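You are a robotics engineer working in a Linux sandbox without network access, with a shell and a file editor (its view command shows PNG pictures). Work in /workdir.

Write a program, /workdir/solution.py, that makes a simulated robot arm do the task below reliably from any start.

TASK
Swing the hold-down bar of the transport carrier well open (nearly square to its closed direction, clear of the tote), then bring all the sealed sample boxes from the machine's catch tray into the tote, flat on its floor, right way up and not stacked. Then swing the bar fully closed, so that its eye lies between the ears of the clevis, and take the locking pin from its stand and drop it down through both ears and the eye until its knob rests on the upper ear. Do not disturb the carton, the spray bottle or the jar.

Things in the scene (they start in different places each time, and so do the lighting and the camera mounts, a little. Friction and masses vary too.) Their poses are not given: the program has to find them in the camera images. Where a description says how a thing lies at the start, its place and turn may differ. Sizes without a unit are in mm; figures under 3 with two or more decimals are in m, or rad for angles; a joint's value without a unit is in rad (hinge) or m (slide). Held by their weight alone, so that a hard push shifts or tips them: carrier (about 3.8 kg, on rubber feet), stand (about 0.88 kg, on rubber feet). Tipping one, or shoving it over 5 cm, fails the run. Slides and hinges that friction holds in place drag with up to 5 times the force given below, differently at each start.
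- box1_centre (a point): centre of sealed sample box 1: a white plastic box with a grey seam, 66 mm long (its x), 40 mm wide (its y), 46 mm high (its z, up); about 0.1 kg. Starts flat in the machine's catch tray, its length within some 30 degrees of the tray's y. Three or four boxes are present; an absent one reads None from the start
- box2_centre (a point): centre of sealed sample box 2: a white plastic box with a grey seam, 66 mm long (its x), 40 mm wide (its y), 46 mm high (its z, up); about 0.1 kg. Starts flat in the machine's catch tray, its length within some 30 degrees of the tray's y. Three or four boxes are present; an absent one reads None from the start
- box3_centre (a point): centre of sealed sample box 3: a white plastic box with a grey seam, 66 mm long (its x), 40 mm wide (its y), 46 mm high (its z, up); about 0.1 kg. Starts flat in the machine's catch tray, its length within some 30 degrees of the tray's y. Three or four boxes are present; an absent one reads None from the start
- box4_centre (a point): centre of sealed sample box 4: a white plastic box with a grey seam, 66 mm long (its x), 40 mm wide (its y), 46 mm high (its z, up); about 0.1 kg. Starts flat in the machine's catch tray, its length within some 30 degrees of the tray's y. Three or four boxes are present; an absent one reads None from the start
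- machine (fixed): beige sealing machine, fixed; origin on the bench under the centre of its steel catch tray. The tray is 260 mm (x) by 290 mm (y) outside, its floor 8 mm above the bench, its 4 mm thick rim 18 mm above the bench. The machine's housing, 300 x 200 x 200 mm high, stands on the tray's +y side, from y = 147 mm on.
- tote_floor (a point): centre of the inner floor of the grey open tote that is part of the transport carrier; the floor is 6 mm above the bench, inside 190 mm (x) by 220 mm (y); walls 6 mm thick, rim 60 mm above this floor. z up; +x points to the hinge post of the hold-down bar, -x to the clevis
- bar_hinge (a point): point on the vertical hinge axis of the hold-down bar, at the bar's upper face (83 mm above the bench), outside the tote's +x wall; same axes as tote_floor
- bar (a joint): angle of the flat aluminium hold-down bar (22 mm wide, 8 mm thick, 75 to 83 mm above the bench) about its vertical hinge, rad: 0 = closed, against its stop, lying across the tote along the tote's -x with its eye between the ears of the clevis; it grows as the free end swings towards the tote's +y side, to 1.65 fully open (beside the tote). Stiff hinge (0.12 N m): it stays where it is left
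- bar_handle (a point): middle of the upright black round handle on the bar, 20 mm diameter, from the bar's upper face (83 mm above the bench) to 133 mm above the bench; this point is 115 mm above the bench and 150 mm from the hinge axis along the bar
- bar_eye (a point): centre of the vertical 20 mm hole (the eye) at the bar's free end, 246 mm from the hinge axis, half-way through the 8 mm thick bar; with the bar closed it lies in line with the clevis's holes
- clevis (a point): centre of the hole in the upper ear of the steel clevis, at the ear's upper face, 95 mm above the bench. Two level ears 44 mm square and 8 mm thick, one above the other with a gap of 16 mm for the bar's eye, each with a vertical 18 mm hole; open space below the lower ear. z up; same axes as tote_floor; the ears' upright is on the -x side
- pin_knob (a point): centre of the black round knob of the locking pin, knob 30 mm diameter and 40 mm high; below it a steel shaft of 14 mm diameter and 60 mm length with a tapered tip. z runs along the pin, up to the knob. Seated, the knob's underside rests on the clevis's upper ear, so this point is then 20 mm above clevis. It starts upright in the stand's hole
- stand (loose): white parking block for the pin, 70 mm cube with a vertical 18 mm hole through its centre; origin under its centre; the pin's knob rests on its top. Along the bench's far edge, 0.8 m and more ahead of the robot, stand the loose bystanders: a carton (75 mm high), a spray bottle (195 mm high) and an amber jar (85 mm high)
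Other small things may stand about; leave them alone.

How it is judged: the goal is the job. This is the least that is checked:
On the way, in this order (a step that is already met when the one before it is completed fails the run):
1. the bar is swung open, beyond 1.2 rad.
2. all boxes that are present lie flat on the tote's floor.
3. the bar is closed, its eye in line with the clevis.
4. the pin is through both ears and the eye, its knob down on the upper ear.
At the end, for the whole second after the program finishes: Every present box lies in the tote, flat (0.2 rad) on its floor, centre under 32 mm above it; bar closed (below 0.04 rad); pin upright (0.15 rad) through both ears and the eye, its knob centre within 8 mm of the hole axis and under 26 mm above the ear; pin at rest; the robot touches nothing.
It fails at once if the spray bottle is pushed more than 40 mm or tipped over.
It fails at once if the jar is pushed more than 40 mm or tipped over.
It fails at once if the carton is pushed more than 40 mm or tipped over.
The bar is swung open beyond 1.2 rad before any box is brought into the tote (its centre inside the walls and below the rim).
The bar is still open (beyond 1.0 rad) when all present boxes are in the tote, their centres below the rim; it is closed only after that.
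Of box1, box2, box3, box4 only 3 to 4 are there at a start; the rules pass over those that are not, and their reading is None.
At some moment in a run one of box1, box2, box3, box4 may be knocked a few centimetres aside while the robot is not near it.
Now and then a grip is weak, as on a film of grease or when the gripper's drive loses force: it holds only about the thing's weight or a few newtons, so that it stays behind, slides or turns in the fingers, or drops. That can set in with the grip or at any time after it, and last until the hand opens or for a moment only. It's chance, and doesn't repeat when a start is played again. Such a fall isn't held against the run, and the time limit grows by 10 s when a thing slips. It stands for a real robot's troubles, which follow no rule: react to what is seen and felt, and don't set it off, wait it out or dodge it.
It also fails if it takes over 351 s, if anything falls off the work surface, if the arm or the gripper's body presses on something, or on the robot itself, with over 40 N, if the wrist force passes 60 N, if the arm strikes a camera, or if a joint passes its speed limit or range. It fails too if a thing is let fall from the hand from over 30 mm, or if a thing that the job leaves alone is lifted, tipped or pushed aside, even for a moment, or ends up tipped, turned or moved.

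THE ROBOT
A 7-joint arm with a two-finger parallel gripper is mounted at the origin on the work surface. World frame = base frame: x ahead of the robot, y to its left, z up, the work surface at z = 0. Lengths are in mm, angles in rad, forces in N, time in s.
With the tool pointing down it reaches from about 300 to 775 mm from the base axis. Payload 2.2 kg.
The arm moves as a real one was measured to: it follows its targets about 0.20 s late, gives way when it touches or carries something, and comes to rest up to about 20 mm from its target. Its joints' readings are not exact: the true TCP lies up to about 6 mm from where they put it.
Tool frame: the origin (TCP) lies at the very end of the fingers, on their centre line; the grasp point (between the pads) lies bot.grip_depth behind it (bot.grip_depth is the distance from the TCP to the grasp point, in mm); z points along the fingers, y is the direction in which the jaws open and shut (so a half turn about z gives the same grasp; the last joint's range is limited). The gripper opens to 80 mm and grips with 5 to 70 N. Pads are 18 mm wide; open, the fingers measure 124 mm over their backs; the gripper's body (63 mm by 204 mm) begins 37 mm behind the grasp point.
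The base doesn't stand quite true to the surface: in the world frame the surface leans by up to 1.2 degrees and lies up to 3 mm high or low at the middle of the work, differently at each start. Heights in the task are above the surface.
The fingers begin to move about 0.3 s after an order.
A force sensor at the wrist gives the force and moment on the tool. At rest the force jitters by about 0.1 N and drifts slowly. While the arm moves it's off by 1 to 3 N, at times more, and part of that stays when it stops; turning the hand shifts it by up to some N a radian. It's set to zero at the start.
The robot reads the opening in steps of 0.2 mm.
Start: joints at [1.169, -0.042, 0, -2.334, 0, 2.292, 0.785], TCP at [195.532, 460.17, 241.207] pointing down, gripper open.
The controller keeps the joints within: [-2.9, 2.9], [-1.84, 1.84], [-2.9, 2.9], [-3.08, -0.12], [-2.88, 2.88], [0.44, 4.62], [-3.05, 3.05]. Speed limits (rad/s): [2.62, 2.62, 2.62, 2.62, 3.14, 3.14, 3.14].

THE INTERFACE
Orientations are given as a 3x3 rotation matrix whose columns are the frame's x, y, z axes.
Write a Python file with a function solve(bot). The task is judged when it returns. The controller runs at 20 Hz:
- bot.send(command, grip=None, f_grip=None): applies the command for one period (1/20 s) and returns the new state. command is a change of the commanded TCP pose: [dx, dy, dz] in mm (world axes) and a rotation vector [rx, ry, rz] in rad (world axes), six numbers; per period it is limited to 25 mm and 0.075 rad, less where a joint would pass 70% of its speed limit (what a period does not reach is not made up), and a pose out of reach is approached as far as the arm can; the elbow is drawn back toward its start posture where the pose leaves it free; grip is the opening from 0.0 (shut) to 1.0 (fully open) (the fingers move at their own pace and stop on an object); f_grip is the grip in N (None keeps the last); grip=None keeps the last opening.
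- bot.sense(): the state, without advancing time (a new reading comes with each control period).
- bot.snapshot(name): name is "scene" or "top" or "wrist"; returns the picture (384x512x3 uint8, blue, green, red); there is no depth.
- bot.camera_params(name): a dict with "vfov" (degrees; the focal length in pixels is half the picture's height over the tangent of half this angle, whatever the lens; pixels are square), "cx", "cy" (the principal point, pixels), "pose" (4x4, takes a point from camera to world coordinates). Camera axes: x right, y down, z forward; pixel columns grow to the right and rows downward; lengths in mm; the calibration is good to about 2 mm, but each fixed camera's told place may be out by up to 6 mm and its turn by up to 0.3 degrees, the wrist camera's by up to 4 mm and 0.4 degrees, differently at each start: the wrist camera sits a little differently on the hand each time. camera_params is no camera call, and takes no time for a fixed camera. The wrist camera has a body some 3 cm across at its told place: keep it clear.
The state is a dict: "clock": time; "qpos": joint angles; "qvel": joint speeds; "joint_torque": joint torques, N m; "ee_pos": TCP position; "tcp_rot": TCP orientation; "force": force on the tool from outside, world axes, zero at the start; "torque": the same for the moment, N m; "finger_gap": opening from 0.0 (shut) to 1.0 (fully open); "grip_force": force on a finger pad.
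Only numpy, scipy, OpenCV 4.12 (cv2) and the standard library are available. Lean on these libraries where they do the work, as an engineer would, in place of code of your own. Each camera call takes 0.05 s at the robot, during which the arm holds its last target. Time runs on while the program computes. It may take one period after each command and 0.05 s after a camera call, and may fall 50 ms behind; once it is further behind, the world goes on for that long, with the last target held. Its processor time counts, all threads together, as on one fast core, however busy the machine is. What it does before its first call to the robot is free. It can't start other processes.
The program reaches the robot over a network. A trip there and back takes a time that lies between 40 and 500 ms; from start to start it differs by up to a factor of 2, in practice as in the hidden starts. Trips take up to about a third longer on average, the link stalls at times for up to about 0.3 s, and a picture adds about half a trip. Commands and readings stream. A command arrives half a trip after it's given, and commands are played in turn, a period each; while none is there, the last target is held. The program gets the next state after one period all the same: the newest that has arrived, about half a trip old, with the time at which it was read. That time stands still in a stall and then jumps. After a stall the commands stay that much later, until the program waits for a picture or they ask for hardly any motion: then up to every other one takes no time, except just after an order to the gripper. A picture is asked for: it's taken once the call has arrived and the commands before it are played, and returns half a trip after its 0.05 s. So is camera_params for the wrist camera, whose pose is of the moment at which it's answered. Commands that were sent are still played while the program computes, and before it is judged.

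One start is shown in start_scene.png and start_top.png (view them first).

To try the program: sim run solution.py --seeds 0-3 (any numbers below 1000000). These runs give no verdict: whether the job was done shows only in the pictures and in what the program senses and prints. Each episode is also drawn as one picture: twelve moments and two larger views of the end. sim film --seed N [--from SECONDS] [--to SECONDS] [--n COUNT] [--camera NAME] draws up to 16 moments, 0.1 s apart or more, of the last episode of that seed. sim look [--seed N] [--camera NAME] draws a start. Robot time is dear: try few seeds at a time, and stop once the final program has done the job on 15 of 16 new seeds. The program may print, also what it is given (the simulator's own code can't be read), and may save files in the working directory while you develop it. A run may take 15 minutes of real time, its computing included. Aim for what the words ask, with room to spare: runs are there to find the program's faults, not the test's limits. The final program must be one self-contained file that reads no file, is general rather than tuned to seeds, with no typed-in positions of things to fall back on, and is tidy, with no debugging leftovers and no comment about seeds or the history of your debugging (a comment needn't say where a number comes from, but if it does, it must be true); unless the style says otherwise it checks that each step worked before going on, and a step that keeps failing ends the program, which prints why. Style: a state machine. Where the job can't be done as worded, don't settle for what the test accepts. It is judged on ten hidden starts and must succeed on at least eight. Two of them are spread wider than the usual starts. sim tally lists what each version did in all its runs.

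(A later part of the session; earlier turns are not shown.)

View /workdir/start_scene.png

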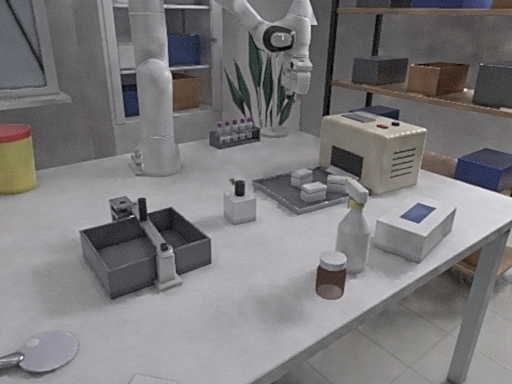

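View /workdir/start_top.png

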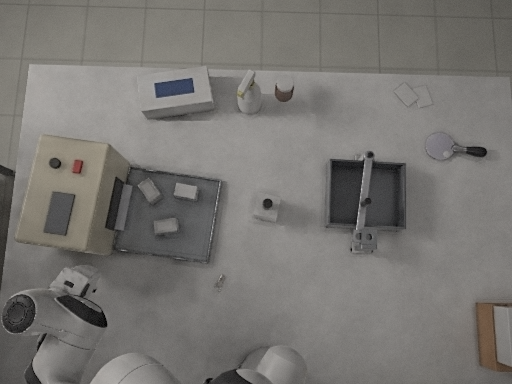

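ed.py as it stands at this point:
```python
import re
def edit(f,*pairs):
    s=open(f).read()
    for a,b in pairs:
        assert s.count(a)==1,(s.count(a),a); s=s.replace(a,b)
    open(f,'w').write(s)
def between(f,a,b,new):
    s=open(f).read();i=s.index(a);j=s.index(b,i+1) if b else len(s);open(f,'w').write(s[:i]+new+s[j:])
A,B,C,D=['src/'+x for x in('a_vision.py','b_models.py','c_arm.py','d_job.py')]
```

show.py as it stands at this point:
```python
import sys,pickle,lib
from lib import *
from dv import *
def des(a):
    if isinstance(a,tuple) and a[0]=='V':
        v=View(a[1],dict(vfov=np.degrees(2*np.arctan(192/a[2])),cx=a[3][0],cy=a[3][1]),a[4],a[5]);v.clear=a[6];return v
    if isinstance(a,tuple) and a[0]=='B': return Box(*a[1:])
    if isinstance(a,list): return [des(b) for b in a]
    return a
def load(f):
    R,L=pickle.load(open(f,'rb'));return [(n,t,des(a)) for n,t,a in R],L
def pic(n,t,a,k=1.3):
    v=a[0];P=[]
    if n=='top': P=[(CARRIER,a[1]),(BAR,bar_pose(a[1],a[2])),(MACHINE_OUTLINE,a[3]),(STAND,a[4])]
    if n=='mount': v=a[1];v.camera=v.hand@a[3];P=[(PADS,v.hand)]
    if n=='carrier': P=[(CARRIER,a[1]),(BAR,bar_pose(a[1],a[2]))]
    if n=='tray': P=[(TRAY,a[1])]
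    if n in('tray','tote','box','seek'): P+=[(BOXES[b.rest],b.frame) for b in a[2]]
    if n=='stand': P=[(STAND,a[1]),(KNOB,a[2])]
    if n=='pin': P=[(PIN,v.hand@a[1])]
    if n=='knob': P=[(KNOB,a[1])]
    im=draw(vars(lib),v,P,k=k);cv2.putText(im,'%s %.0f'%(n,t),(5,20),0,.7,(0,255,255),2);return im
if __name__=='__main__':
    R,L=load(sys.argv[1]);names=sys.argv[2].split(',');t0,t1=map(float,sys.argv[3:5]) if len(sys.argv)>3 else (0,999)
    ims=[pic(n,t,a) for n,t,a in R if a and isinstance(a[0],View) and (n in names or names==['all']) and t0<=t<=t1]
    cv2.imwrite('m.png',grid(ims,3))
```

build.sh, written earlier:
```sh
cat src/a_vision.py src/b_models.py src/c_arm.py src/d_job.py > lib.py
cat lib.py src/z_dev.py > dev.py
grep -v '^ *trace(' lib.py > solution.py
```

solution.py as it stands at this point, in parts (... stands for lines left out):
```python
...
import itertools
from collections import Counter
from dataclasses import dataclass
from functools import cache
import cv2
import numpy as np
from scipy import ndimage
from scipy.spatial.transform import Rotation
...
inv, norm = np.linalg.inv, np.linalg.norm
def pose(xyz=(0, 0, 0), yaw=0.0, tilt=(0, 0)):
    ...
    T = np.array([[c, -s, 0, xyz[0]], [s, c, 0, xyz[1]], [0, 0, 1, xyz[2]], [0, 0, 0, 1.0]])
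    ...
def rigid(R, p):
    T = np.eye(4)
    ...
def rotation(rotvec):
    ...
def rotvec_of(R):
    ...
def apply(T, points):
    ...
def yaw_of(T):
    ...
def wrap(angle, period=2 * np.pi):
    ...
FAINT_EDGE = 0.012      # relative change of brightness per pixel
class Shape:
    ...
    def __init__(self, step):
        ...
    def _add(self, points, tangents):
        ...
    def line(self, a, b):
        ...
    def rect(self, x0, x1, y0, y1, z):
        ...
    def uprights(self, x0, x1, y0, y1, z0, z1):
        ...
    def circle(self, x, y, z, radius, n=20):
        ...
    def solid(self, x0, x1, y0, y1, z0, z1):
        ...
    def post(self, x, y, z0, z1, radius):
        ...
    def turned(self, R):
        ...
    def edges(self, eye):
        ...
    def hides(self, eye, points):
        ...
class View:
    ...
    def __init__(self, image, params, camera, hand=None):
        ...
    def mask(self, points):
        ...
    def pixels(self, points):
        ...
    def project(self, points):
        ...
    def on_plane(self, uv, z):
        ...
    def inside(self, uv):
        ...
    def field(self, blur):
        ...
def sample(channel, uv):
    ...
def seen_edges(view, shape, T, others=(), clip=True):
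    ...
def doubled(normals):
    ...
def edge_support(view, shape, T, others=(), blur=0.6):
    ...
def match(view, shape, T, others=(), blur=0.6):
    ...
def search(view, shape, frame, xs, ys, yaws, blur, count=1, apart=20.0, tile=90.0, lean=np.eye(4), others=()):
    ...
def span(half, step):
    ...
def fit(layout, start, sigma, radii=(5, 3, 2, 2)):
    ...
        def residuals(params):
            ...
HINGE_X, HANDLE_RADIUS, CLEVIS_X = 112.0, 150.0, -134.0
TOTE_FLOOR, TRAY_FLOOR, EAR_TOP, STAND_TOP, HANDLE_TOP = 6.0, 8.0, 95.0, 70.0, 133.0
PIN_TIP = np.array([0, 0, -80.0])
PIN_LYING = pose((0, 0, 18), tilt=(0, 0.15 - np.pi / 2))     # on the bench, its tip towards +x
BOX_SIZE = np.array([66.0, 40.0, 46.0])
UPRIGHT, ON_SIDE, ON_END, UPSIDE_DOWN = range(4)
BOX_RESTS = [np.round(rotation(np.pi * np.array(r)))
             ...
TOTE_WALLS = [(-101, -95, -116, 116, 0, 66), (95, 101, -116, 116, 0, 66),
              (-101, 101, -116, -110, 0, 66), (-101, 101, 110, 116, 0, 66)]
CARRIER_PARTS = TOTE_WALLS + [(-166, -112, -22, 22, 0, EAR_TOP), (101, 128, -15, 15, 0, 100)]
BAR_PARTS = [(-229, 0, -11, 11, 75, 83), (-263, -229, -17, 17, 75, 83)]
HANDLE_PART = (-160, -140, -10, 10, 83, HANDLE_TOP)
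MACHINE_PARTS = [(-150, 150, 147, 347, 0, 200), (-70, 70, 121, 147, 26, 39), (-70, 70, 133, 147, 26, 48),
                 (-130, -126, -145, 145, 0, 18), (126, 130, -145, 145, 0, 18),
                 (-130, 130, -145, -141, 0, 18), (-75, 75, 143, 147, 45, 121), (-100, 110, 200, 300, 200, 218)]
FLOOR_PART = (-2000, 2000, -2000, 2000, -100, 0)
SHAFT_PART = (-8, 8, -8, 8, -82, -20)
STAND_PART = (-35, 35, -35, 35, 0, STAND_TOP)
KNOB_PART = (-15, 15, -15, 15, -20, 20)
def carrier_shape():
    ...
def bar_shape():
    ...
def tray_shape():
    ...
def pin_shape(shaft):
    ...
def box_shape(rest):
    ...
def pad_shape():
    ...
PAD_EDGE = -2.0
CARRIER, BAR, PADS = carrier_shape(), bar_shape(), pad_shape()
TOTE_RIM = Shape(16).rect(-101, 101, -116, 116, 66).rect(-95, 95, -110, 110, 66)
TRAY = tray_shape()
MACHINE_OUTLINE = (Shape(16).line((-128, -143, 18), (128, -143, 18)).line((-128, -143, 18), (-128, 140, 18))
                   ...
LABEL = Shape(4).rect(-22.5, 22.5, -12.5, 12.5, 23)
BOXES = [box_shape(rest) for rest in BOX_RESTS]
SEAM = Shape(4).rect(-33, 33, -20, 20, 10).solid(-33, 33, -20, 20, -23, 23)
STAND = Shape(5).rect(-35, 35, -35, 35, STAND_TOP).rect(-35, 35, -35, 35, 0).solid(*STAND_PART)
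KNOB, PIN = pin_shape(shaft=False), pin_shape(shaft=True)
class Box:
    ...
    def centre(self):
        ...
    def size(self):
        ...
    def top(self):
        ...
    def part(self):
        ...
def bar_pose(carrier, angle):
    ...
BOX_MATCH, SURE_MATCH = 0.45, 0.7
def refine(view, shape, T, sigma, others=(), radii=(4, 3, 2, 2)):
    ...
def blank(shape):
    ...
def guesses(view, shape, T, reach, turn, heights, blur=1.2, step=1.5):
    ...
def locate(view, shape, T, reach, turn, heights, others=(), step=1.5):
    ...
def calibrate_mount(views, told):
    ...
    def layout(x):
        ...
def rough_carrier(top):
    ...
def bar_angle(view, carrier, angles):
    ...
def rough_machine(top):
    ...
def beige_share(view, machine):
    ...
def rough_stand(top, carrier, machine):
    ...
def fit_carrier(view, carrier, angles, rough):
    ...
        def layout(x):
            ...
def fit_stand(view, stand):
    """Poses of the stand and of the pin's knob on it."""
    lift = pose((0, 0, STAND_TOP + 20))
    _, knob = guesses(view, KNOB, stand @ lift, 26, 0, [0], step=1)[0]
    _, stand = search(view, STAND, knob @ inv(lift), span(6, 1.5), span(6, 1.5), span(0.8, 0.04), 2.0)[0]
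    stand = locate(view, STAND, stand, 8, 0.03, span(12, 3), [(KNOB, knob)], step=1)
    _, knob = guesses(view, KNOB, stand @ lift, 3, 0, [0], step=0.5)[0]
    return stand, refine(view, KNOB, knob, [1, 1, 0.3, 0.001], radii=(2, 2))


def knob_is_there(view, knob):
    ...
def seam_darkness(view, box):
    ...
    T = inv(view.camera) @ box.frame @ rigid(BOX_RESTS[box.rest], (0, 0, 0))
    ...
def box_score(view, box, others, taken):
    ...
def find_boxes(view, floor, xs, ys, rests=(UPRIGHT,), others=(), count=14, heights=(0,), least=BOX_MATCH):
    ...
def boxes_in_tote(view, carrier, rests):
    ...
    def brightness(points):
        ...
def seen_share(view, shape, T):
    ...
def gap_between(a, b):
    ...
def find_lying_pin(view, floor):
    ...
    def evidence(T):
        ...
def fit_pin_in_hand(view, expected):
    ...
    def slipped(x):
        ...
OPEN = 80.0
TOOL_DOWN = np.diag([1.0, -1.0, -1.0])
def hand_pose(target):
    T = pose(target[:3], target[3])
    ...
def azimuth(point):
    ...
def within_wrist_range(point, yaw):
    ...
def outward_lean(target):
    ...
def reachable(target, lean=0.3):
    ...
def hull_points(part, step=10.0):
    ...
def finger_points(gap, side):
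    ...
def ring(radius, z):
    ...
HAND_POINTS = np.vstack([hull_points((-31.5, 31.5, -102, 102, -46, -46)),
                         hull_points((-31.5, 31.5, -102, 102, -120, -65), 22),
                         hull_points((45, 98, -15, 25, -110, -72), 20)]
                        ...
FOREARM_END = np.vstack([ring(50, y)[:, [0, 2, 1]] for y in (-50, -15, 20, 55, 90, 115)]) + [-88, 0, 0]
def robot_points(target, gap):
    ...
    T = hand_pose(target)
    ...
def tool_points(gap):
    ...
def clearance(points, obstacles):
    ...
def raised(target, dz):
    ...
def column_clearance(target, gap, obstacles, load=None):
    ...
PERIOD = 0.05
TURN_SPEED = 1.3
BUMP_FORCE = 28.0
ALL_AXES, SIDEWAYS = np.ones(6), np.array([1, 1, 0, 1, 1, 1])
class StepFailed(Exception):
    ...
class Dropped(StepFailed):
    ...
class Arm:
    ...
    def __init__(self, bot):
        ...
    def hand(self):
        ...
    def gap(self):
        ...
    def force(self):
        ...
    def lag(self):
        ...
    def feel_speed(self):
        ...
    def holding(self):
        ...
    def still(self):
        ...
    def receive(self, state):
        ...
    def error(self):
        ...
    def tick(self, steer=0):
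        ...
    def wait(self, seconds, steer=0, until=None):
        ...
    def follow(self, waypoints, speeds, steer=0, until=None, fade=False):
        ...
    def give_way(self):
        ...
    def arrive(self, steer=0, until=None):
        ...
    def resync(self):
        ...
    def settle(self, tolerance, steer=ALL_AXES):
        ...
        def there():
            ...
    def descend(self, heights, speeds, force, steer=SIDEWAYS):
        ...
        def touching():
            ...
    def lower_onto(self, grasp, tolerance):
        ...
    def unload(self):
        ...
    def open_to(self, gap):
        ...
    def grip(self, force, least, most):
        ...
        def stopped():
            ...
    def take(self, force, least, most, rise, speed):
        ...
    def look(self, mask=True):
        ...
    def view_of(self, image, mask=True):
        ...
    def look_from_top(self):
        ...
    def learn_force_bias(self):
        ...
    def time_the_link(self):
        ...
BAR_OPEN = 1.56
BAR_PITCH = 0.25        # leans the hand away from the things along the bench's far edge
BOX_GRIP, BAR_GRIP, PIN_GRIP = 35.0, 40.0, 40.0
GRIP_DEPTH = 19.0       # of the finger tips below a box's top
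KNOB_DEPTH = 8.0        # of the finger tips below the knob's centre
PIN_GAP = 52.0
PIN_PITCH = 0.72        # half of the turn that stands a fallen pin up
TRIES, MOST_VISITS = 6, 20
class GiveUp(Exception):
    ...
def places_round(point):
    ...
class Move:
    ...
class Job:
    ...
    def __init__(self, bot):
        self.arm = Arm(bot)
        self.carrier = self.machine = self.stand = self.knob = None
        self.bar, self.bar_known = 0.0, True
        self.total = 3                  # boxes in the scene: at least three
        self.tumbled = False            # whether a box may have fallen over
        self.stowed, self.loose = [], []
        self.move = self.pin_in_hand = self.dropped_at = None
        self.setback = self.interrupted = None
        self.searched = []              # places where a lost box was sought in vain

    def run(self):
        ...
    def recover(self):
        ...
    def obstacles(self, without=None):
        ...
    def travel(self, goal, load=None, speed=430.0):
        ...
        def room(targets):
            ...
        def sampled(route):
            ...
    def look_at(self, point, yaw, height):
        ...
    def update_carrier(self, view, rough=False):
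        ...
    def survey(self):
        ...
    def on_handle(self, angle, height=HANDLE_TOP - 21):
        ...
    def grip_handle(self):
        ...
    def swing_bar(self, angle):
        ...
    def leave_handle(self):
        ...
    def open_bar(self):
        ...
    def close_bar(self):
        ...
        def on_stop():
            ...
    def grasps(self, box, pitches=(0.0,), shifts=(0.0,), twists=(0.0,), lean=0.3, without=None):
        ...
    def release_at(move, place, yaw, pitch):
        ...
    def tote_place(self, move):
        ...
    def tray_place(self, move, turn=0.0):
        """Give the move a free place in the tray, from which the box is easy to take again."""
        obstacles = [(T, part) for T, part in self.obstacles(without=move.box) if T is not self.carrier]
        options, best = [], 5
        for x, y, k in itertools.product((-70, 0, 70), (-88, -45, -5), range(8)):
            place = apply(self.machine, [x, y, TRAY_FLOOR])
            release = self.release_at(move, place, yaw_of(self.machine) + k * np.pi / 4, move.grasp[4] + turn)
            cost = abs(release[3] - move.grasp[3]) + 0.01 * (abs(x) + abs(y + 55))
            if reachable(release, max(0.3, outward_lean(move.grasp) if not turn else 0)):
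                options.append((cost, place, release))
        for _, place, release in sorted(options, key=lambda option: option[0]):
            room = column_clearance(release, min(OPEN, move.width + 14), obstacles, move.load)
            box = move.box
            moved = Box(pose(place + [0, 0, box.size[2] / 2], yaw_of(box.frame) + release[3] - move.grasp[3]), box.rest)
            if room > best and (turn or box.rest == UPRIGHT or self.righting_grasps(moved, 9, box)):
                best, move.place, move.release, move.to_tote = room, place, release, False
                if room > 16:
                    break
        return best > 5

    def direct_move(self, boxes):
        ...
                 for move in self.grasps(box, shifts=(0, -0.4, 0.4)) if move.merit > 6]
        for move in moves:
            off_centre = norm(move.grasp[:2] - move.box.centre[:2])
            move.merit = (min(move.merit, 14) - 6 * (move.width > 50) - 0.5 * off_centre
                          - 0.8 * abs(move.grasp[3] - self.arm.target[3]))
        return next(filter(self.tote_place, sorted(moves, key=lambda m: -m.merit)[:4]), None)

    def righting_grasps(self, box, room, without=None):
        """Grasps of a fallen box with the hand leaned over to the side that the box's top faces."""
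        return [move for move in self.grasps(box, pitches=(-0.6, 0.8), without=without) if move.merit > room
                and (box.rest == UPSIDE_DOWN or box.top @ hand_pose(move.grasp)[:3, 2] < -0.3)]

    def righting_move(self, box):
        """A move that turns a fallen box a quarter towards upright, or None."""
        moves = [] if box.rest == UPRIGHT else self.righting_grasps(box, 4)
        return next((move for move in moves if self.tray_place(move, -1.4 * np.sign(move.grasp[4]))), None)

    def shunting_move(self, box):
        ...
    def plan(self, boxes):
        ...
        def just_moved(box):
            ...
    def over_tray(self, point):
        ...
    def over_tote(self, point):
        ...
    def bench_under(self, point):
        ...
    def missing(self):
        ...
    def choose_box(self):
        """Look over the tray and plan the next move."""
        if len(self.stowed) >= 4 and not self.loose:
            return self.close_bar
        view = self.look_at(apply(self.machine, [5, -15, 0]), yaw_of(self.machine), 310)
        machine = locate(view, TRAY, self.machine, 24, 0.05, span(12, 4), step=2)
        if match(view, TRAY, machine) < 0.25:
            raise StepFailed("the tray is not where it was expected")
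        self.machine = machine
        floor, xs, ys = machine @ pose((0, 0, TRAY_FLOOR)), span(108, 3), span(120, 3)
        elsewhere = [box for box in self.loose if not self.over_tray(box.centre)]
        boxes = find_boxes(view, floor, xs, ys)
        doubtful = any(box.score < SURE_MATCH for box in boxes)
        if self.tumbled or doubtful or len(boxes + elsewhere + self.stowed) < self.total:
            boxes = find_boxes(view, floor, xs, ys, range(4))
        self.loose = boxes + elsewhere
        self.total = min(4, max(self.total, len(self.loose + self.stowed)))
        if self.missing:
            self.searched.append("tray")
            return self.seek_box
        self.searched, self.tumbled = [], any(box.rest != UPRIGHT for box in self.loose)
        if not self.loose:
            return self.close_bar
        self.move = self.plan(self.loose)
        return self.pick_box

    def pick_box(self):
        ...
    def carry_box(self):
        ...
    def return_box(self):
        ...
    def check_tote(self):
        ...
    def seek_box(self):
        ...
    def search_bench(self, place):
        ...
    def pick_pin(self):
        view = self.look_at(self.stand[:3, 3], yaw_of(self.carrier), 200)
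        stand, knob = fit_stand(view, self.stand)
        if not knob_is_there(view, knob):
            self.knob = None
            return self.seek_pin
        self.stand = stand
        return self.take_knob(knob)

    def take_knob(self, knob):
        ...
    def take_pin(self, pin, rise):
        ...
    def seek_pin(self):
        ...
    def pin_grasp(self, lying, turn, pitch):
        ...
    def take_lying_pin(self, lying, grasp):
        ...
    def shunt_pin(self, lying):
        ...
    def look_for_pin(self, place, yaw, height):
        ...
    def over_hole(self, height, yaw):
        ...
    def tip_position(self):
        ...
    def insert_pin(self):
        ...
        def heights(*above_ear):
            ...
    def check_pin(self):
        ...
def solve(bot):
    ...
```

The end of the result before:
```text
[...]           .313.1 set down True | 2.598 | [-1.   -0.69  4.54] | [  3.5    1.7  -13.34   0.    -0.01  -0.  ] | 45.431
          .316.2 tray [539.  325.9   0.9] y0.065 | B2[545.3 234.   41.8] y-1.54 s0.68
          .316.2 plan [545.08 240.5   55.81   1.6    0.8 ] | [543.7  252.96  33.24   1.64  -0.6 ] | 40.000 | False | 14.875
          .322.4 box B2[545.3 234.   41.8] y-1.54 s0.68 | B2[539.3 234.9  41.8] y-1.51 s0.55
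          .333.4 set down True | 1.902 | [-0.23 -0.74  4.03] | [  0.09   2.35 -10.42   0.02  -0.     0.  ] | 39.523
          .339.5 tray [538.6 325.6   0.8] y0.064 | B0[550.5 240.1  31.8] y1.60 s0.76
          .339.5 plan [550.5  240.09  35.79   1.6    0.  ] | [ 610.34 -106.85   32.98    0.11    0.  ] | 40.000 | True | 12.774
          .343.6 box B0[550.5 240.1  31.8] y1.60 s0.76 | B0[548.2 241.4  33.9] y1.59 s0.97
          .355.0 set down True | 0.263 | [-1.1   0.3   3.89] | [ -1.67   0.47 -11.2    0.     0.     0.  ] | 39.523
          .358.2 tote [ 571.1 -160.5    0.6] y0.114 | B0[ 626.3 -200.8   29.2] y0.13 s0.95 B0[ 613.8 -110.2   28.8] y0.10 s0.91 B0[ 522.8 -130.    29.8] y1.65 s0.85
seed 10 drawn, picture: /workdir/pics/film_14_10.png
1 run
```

```bash
cd /workdir && cat > e15.py <<'E'
from ed import *
edit(D,("self.righting_grasps(moved, 9, box)","self.righting_grasps(moved, 9, 0.1, box)"),
('''    def righting_grasps(self, box, room, without=None):''','''    def righting_grasps(self, box, room=4, lean=0.3, without=None):'''),
("self.grasps(box, pitches=(-0.6, 0.8), without=without) if","self.grasps(box, (-0.6, 0.8), lean=lean, without=without) if"),
("self.righting_grasps(box, 4)","self.righting_grasps(box)"))
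E
python e15.py; sh build.sh; python t12.py | head -12;  sim run dev.py --seeds 6,24,30 > out.txt; grep -v ' carrier \| s  [cp]' out.txt | cut -c1-220
```

```text
93.5167 2 [556.81 235.13  55.93   3.16   0.  ] [540.17 320.23  56.     3.99   0.  ] False 1.3
93.5167 1 [614.99 287.96  30.13   2.44   0.8 ] [614.2  283.52  28.87  -0.72  -0.6 ] False 0.06
93.5167 0 [612.63 284.89  36.    -0.72   0.  ] [ 620.46 -196.34   33.19    0.11    0.  ] True 0.02
93.5167 2 [536.35 323.58  56.    -0.72  -0.6 ] [613.59 270.26  34.65   1.64   0.8 ] False 0.01
93.5167 0 [612.63 284.89  36.     1.64   0.  ] [ 620.91 -200.31   33.2     0.11    0.  ] True 0.03
111.9917 2 [555.82 235.37  55.69   1.59   0.  ] [544.61 237.95  55.8    2.42   0.  ] False 1.33
111.9917 2 [540.8  241.31  55.8   -0.72  -0.6 ] [486.62 277.31  34.45   3.21   0.8 ] False 0.04
111.9917 0 [471.99 276.37  35.8    0.06   0.  ] [ 620.91 -200.31   33.2     0.11    0.  ] True 0.04
111.9917 1 [607.48 327.01  29.96  -0.72  -0.6 ] [543.24 279.64  30.03   2.42   0.8 ] False 0.02
111.9917 0 [541.85 280.87  35.8    0.85   0.  ] [ 620.91 -200.31   33.2     0.11    0.  ] True 0.03
RSRSSRRSSSSRRRSRSRSSSSSRSSRSSS
[550.812 322.64   30.      2.419  -0.6  ] 8.476059108805714 False
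seed 6: ran (179.77 s, 11.91 s of it while the program computed)
  peaks (forces smoothed over 0.04 s; joint_speed as a share of its limit): {'wrist_N': 12.15, 'joint_speed': 0.61}
  printed:
       0.1 s  survey
          .2.0 top [596.8 -95.9   1.5] y-0.051 | 0.450 | [435.1 366.4  -4.1] y-0.185 | [436.3  88.7   0. ] y-0.100
          .7.2 mount [ 77.6   7.5 -92.3] y1.571 | [ 78.9   5.7 -88. ] y1.571
       7.2 s  open_bar
          .22.9 tray [437.1 361.9   2.4] y-0.192 | B0[472.7 350.7  33.3] y2.45 s0.90 B0[489.8 391.2  33.2] y2.46 s0.71 B0[382.9 355.7  33.3] y2.48 s0.71 B0[390.9 444.   33.4] y-0.14 s0.54
          .22.9 plan [382.94 355.74  37.3   -0.67   0.  ] | [ 646.8  -140.84   34.75   -0.03    0.  ] | 40.000 | True | 13.615
          .26.4 box B0[382.9 355.7  33.3] y2.48 s0.71 | B0[378.5 358.9  33.4] y2.49 s0.77
          .38.3 set down True | -2.875 | [-1.38  0.45  4.05] | [-1.97  0.15 -8.12 -0.    0.01 -0.  ] | 39.523
          .41.6 tote [601.3 -96.    2.4] y-0.043 | B0[ 650.4 -143.8   31.3] y-0.03 s0.93
          .44.9 tray [437.2 361.5   2.2] y-0.192 | B0[489.6 390.5  33.2] y2.43 s0.88 B0[473.  350.7  33.1] y2.46 s0.64 B0[390.7 445.2  33.1] y-0.10 s0.53
          .44.9 plan [470.94 348.22  37.12   0.88   0.  ] | [554.97 -52.97  35.41  -0.04   0.  ] | 66.000 | True | 5.539
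          .49.5 box B0[473.  350.7  33.1] y2.46 s0.64 | B0[470.4 352.1  35.1] y2.44 s0.62
          .61.3 set down True | -0.087 | [-1.62  0.35  4.92] | [ -1.61   0.31 -10.91   0.     0.     0.  ] | 65.396
          .64.5 tote [601.4 -95.9   2.5] y-0.043 | B0[ 650.6 -143.1   31.5] y-0.02 s0.93 B0[558.9 -57.9  31.4] y1.52 s0.85
          .67.6 tray [437.2 361.5   2.2] y-0.192 | B0[494.8 396.2  33.1] y2.43 s0.87 B0[390.5 445.1  33.1] y-0.10 s0.52
          .67.6 plan [494.84 396.22  37.1    4.     0.  ] | [648.33 -52.89  35.09  -0.04   0.  ] | 66.000 | True | 4.645
          .74.3 box B0[494.8 396.2  33.1] y2.43 s0.87 | B0[493.7 398.   33.1] y2.44 s0.92
          .87.6 set down True | -3.944 | [-0.95  0.14  3.88] | [-0.14  0.3  -7.06  0.    0.    0.  ] | 65.396
          .90.8 tote [601.3 -95.8   2.4] y-0.043 | B0[ 650.6 -143.6   31.4] y-0.03 s0.94 B0[652.  -56.7  30.9] y1.52 s0.93 B0[558.5 -58.   31.4] y1.52 s0.88
          .94.1 tray [437.2 361.5   2.2] y-0.192 | B0[390.9 444.   33.2] y-0.14 s0.59
          .94.1 plan [390.58 441.54  37.17   1.43   0.45] | [428.09 314.88  37.17   1.38   0.45] | 66.000 | False | 7.500
          .100.2 box B0[390.9 444.   33.2] y-0.14 s0.59 | B0[388.1 447.   33.1] y-0.09 s0.90
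          .114.1 set down True | -2.252 | [-1.03 -0.63  4.02] | [-1.3  -2.13 -8.75 -0.01 -0.    0.01] | 65.396
          .120.5 tray [437.  361.8   2.3] y-0.192 | B0[435.1 319.6  33.2] y-0.21 s0.88
          .120.5 plan [435.15 319.57  37.22  -0.21   0.  ] | [ 554.33 -142.83   35.92   -0.04    0.  ] | 40.000 | True | 13.986
          .122.5 box B0[435.1 319.6  33.2] y-0.21 s0.88 | B0[431.1 322.1  33.4] y2.92 s0.77
          .133.8 set down True | -2.648 | [-1.5   0.43  3.91] | [ 0.66  0.06 -8.35  0.    0.   -0.01] | 39.523
          .137.1 tote [601.  -96.    1.8] y-0.043 | B0[ 650.  -143.6   30.7] y-0.04 s0.94 B0[651.8 -57.   30.2] y1.52 s0.93 B0[ 555.  -147.5   31.2] y-0.01 s0.91 B0[558.8 -58.3  30.9] y1.52 s0.86
          .154.9 stand [438.7  91.8   4.2] y-0.070 | [439.9  91.6  94. ] y-0.070 | 0.678 | True
     163.3 s  insert_pin
          .165.6 pin [ -1.8   0.  -10.3] y0.001 | 0.830 | [-1.2  0.  -6.8] y0.001 | [ 0.03  0.01 -1.  ]
          .171.1 aimed [1.15 0.01 2.9 ]
          .175.2 inserted [  1.94   1.09 -58.78] | [-2.97  0.84  7.79]
          .178.2 knob [469.3 -89.9 119.4] y-0.038 | [ 1. -2. -0.] | 0.632
    Done after 178 s.
    saved data/run_20188273.pkl trips [0.19999999999999998, 0.19170000000000004, 0.19999999999999996]
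seed 24: ran (151.23 s, 6.58 s of it while the program computed)
  peaks (forces smoothed over 0.04 s; joint_speed as a share of its limit): {'wrist_N': 11.32, 'joint_speed': 0.64}
  printed:
       0.1 s  survey
          .1.5 top [ 563.7 -103.2   -4.9] y-0.131 | 0.450 | [430.9 418.6   1.2] y0.584 | [445.9 157.8   0. ] y0.500
          .6.3 mount [ 77.6   7.5 -92.3] y1.571 | [ 76.3   9.9 -92.4] y1.571
       6.3 s  open_bar
          .21.4 tray [449.  419.5   0.7] y0.623 | B0[431.3 351.2  31.8] y2.55 s0.92 B0[519.3 392.3  31.8] y-2.65 s0.90 B0[360.9 435.2  31.7] y-3.02 s0.87 B0[459.7 469.4  31.8] y0.71 s0.86
          .21.4 plan [519.3  392.28  35.84   0.49   0.  ] | [ 615.54 -163.54   35.55   -0.11    0.  ] | 40.000 | True | 13.926
          .23.5 box B0[519.3 392.3  31.8] y-2.65 s0.90 | B0[514.5 391.8  35.9] y-2.66 s0.77
          .34.9 set down False | -5.188 | [-0.98  0.23  3.7 ] | [-1.64  0.5  -5.81  0.    0.   -0.  ] | 39.523
          .38.0 tote [ 573.5 -115.7    0. ] y-0.113 | B0[ 618.2 -167.1   29.4] y-0.10 s0.93
          .41.2 tray [449.6 416.3   3. ] y0.608 | B0[442.1 290.7  33.9] y2.54 s0.94 B0[363.2 434.3  34.1] y-3.02 s0.90 B0[460.2 467.3  33.9] y0.71 s0.88
          .41.2 plan [442.14 290.73  37.94  -0.6    0.  ] | [623.65 -72.19  34.34  -0.11   0.  ] | 40.000 | True | 13.024
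          .43.8 box B0[442.1 290.7  33.9] y2.54 s0.94 | B0[437.4 293.3  32. ] y2.56 s0.76
          .54.9 set down True | -2.375 | [-1.44  0.43  4.19] | [-1.18 -0.28 -8.62 -0.    0.01 -0.01] | 39.727
          .58.3 tote [ 573.4 -115.7   -0.1] y-0.112 | B0[ 618.2 -167.    29.4] y-0.10 s0.95 B0[625.3 -74.4  30. ] y-0.11 s0.85
          .61.4 tray [450.  416.1   3.6] y0.607 | B0[363.3 434.4  34.6] y-3.02 s0.91 B0[460.6 467.2  34.6] y0.71 s0.91
          .61.4 plan [460.59 467.19  38.57  -0.86   0.  ] | [ 524.01 -151.43   31.75   -0.11    0.  ] | 66.000 | True | 6.824
          .64.1 box B0[460.6 467.2  34.6] y0.71 s0.91 | B0[457.9 468.7  38.4] y0.71 s0.84
          .74.7 set down True | 0.188 | [-1.5   0.85  5.48] | [ -1.75   0.24 -11.19  -0.     0.01  -0.  ] | 65.600
          .77.7 tote [ 573.4 -115.7    0. ] y-0.112 | B0[ 618.4 -166.9   29.7] y-0.11 s0.95 B0[ 527.3 -155.4   27.8] y1.46 s0.88 B0[625.2 -74.4  30. ] y-0.11 s0.86
          .80.8 tray [450.2 415.8   4.1] y0.606 | B0[364.  434.2  35.3] y-3.01 s0.93
          .80.8 plan [364.5  430.09  39.28   1.7    0.25] | [475.08 374.73  39.15   1.39   0.25] | 66.000 | False | 8.970
          .83.3 box B0[364.  434.2  35.3] y-3.01 s0.93 | B0[358.6 436.5  35.5] y-3.03 s0.83
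          .93.1 set down True | 1.636 | [-1.02 -0.92  4.98] | [ -1.47  -2.04 -12.38  -0.01   0.     0.  ] | 65.600
          .96.3 tray [449.4 416.1   4.4] y0.606 | B0[484.  380.3  35.5] y2.98 s0.86
          .96.3 plan [483.98 380.3   39.48  -0.16   0.  ] | [533.61 -66.01  32.52  -0.11   0.  ] | 40.000 | True | 13.385
          .98.4 box B0[484.  380.3  35.5] y2.98 s0.86 | B0[479.6 381.9  35.5] y2.97 s0.85
          .108.7 set down True | -1.543 | [-1.67  0.3   4.86] | [-1.82  0.04 -9.46 -0.    0.   -0.  ] | 39.523
          .111.8 tote [ 573.4 -115.8    0.1] y-0.111 | B0[ 527.3 -155.5   27.9] y1.45 s0.96 B0[ 618.3 -167.    29.7] y-0.10 s0.94 B0[625.3 -74.6  30.1] y-0.11 s0.87 B0[536.2 -70.3  28.6] y3.01 s0.79
          .127.9 stand [456.5 152.    3. ] y0.529 | [454.4 150.9  92.9] y0.529 | 0.744 | True
     135.7 s  insert_pin
          .138.4 pin [ -1.9   0.1 -10.3] y-0.001 | 0.808 | [-0.9  0.  -6.5] y-0.001 | [ 0.    0.02 -1.  ]
          .142.9 aimed [ 0.59 -0.21  5.25]
          .147.0 inserted [ -0.14   0.86 -59.5 ] | [-3.2   1.68  8.56]
          .149.8 knob [ 438.9 -101.7  115.2] y-0.111 | [ 1. -2.  0.] | 0.547
    Done after 150 s.
    saved data/run_20147148.pkl trips [0.125, 0.11669999999999997, 0.125]
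seed 30: ran (148.57 s, 5.37 s of it while the program computed)
  peaks (forces smoothed over 0.04 s; joint_speed as a share of its limit): {'wrist_N': 12.32, 'joint_speed': 0.6}
  printed:
       0.1 s  survey
          .1.6 top [ 582.7 -205.8   -0.9] y-0.112 | 0.300 | [388.2 313.8   2.5] y-0.059 | [426.8  28.7   0. ] y0.100
          .6.3 mount [ 77.6   7.5 -92.3] y1.571 | [ 81.7   6.6 -92.2] y1.571
       6.3 s  open_bar
          .22.0 tray [402.6 312.3  -2.7] y-0.034 | B0[454.3 331.7  28.2] y0.04 s0.88 B0[382.6 257.3  28.1] y1.77 s0.86 B0[353.3 376.1  28.1] y2.21 s0.84
          .22.0 plan [454.32 331.7   32.23   0.04   0.  ] | [ 634.65 -257.02   40.96   -0.11    0.  ] | 40.000 | True | 13.924
          .24.5 box B0[454.3 331.7  28.2] y0.04 s0.88 | B0[448.2 334.   24.1] y0.03 s0.96
          .36.3 set down False | -4.718 | [-0.92  0.96  3.46] | [-1.59  0.57 -6.28  0.    0.    0.  ] | 39.523
          .39.4 tote [ 593.3 -210.5    3.6] y-0.112 | B0[ 636.4 -260.1   34.1] y-0.11 s0.94
          .42.5 tray [402.4 313.9  -7.2] y-0.030 | B0[380.9 256.8  23.7] y1.77 s0.85 B0[352.  376.4  23.7] y2.20 s0.80
          .42.5 plan [380.9  256.77  27.7    1.77   0.  ] | [ 543.48 -250.12   36.37   -0.11    0.  ] | 40.000 | True | 12.559
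          .45.5 box B0[380.9 256.8  23.7] y1.77 s0.85 | B0[375.4 256.7  21.8] y1.79 s0.88
          .57.1 set down True | -3.329 | [-1.33  0.29  3.61] | [-2.25  1.31 -7.67  0.    0.01 -0.  ] | 39.523
          .60.3 tote [ 593.4 -210.4    3.7] y-0.110 | B0[ 636.  -259.7   34.4] y-0.10 s0.94 B0[ 551.5 -255.    32.7] y-0.09 s0.93
          .63.5 tray [402.5 315.3 -10.4] y-0.024 | B0[350.7 377.1  20.7] y2.20 s0.84
          .63.5 plan [348.44 380.22  24.67   2.2    0.45] | [398.7  273.18  24.56   2.33   0.45] | 40.000 | False | 8.709
          .69.0 box B0[350.7 377.1  20.7] y2.20 s0.84 | B0[345.  378.4  20.6] y2.21 s0.83
          .80.3 set down True | -0.176 | [-0.84 -0.55  4.9 ] | [ -1.83  -1.04 -10.82  -0.     0.     0.  ] | 39.523
          .87.0 tray [398.9 314.8  -8.1] y-0.042 | B0[412.8 277.   22.9] y2.34 s0.82
          .87.0 plan [412.8  276.99  26.94  -0.8    0.  ] | [ 553.54 -160.6    35.13   -0.11    0.  ] | 40.000 | True | 13.377
          .89.3 box B0[412.8 277.   22.9] y2.34 s0.82 | B0[409.2 278.5  24.9] y2.34 s0.94
              the grip is weak: gripping again
          .102.7 set down True | -0.240 | [-1.42  0.61  4.34] | [ -2.11   0.41 -10.75  -0.     0.01  -0.  ] | 39.523
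          .105.7 tote [ 593.6 -210.5    4. ] y-0.110 | B0[ 551.2 -255.4   32.8] y-0.11 s0.95 B0[ 636.5 -260.    34.9] y-0.11 s0.95 B0[ 555.5 -164.6   31.2] y-0.09 s0.89
          .108.9 tray [402.7 314.4  -8.2] y-0.027
          .126.0 stand [443.7  33.6  12.3] y0.227 | [441.5  32.2 102.2] y0.227 | 0.507 | True
     133.4 s  insert_pin
          .136.0 pin [-1.4  0.5 -4. ] y-0.000 | 0.623 | [-0.5  0.  -6.7] y0.000 | [ 0.05  0.02 -1.  ]
          .140.7 aimed [0.38 0.14 4.5 ]
          .144.3 inserted [  2.49   2.18 -50.25] | [-0.75  2.04  9.68]
          .147.1 knob [ 456.3 -193.3  117.1] y-0.107 | [-1.  -1.5  0. ] | 0.681
    Done after 147 s.
    saved data/run_20147978.pkl trips [0.125, 0.1333, 0.13329999999999997]
seed 6 drawn, picture: /workdir/pics/film_17_6.png
seed 24 drawn, picture: /workdir/pics/film_17_24.png
seed 30 drawn, picture: /workdir/pics/film_17_30.png
3 run
```

```bash
cd /workdir && python show.py data/run_20147978.pkl tray,stand,pin,knob 0 999
```

View /workdir/m.png

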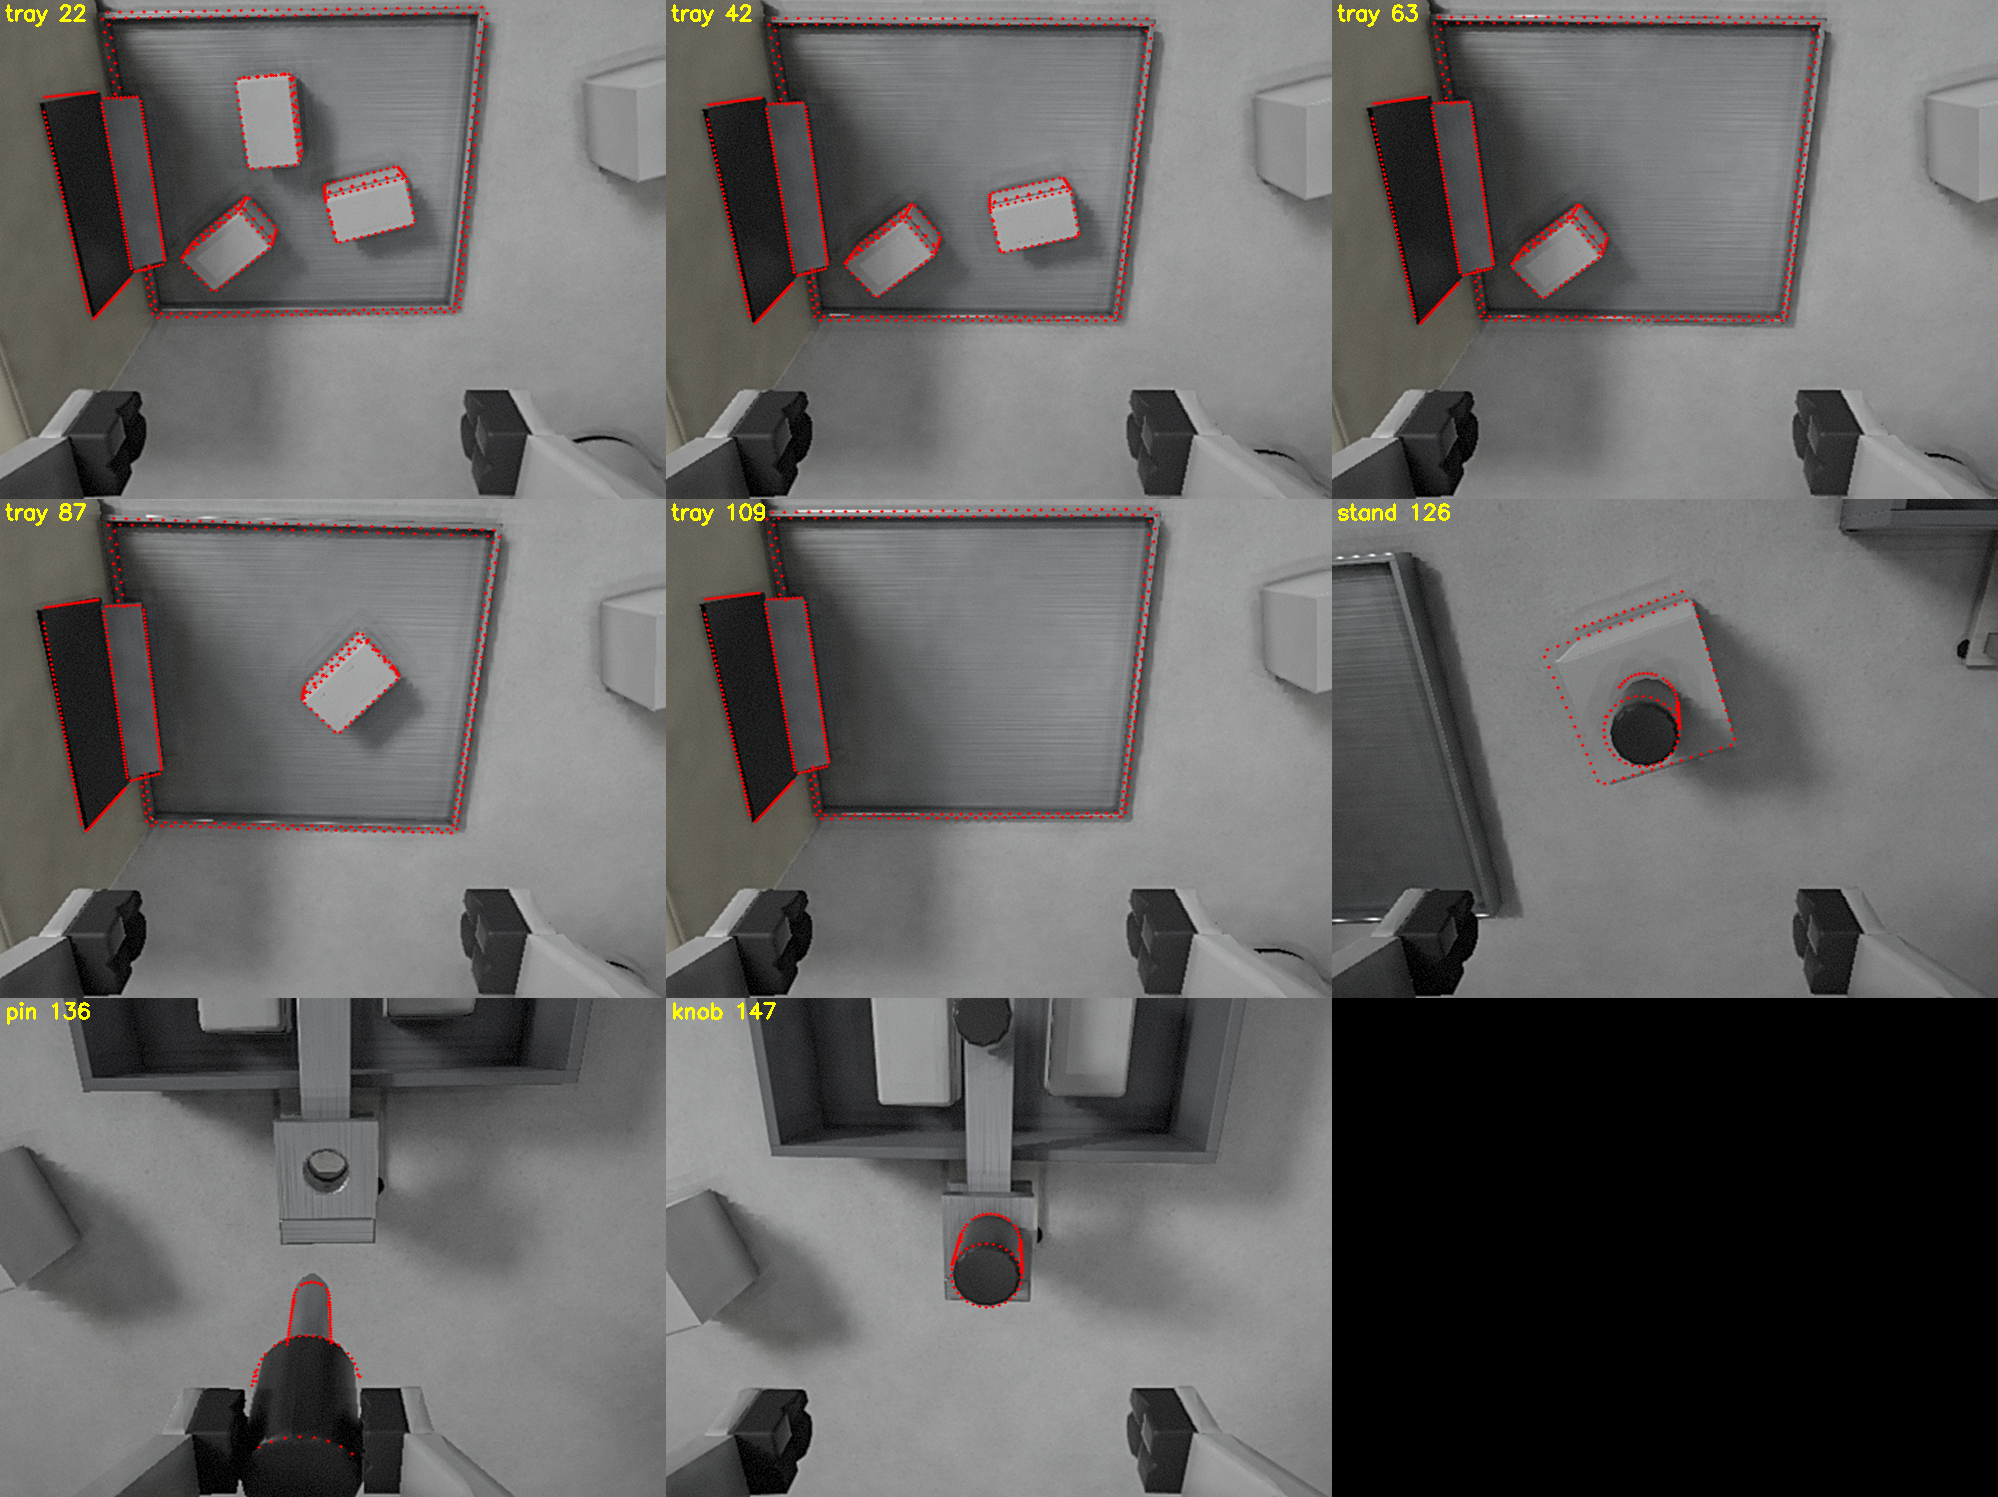

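```bash
cd /workdir && cat > e16.py <<'E'
from ed import *
edit(B,("locate(view, STAND, stand, 8, 0.03, span(12, 3), [(KNOB, knob)], step=1)","locate(view, STAND, stand, 4, 0.03, [0], [(KNOB, knob)], step=1)"))
edit(D,("        stand, knob = fit_stand(view, self.stand)\n","        stand, knob = fit_stand(view, self.bench_under(self.stand[:3, 3]))\n"),
('''        self.machine = machine
        floor,''','''        self.tray_heights.append(machine[2, 3])
        machine[2, 3] = np.mean(self.tray_heights)
        self.machine = machine
        floor,'''),
("        self.stowed, self.loose = [], []\n","        self.stowed, self.loose, self.tray_heights = [], [], []\n"))
E
python e16.py; sh build.sh; cat > t13.py <<'E'
from show import *
import glob
ims=[]
for fn in sorted(glob.glob('data/run_*.pkl')):
    R,L=load(fn);j=Job.__new__(Job);hs=[]
    for n,t,a in R:
        if n=='top': j.stand=a[4];j.machine=a[3]
        if n=='carrier': j.carrier=a[1]
        if n=='tray': hs.append(a[1][2,3]);j.machine=a[1].copy();j.machine[2,3]=np.mean(hs)
        if n=='stand':
            b=j.bench_under(j.stand[:3,3]);s,k=fit_stand(a[0],b)
            print(fn,np.round(b[2,3],1),np.round(a[2][:3,3],1),np.round(k[:3,3],1),round(match(a[0],KNOB,a[2]),2),round(match(a[0],KNOB,k),2),knob_is_there(a[0],k))
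            ims.append(draw(vars(lib),a[0],[(STAND,s),(KNOB,k)],k=1.5)[60:420,200:600].copy());break
cv2.imwrite('m.png',grid(ims,5))
E
python t13.py
```

View /workdir/m.png

```text
data/run_16149228.pkl -2.9 [457.1 -25.2  85.1] [458.7 -25.2  89.3] 0.83 0.84 True
data/run_16799226.pkl -1.2 [464.1  88.7  90.9] [463.7  88.9  89.3] 0.72 0.73 True
data/run_16806634.pkl -4.7 [500.9 -17.9  88.8] [499.4 -17.6  83.4] 0.78 0.79 True
data/run_16850008.pkl -1.4 [421.1  70.9  92.2] [419.7  71.   89.1] 0.68 0.8 True
data/run_17472428.pkl -0.2 [464.6  88.6  91.2] [464.6  88.6  91.1] 0.61 0.61 True
data/run_17493127.pkl -0.3 [487.5  77.9  92.3] [488.   78.   93.8] 0.81 0.8 True
data/run_17599411.pkl 2.4 [454.9 150.6  94.1] [454.8 150.6  93.5] 0.73 0.74 True
data/run_18195140.pkl -4.9 [441.1 -27.   87.6] [440.2 -26.8  84.5] 0.78 0.82 True
data/run_18214727.pkl -4.4 [502.2  24.5  89. ] [501.6  24.4  86.9] 0.71 0.68 True
data/run_20147148.pkl 1.9 [454.4 150.9  92.9] [454.6 150.9  93.5] 0.74 0.74 True
data/run_20147978.pkl -1.8 [441.5  32.2 102.2] [436.2  32.2  89.9] 0.51 0.84 True
data/run_20188273.pkl 2.3 [439.9  91.6  94. ] [439.8  91.7  93.9] 0.68 0.68 True
```

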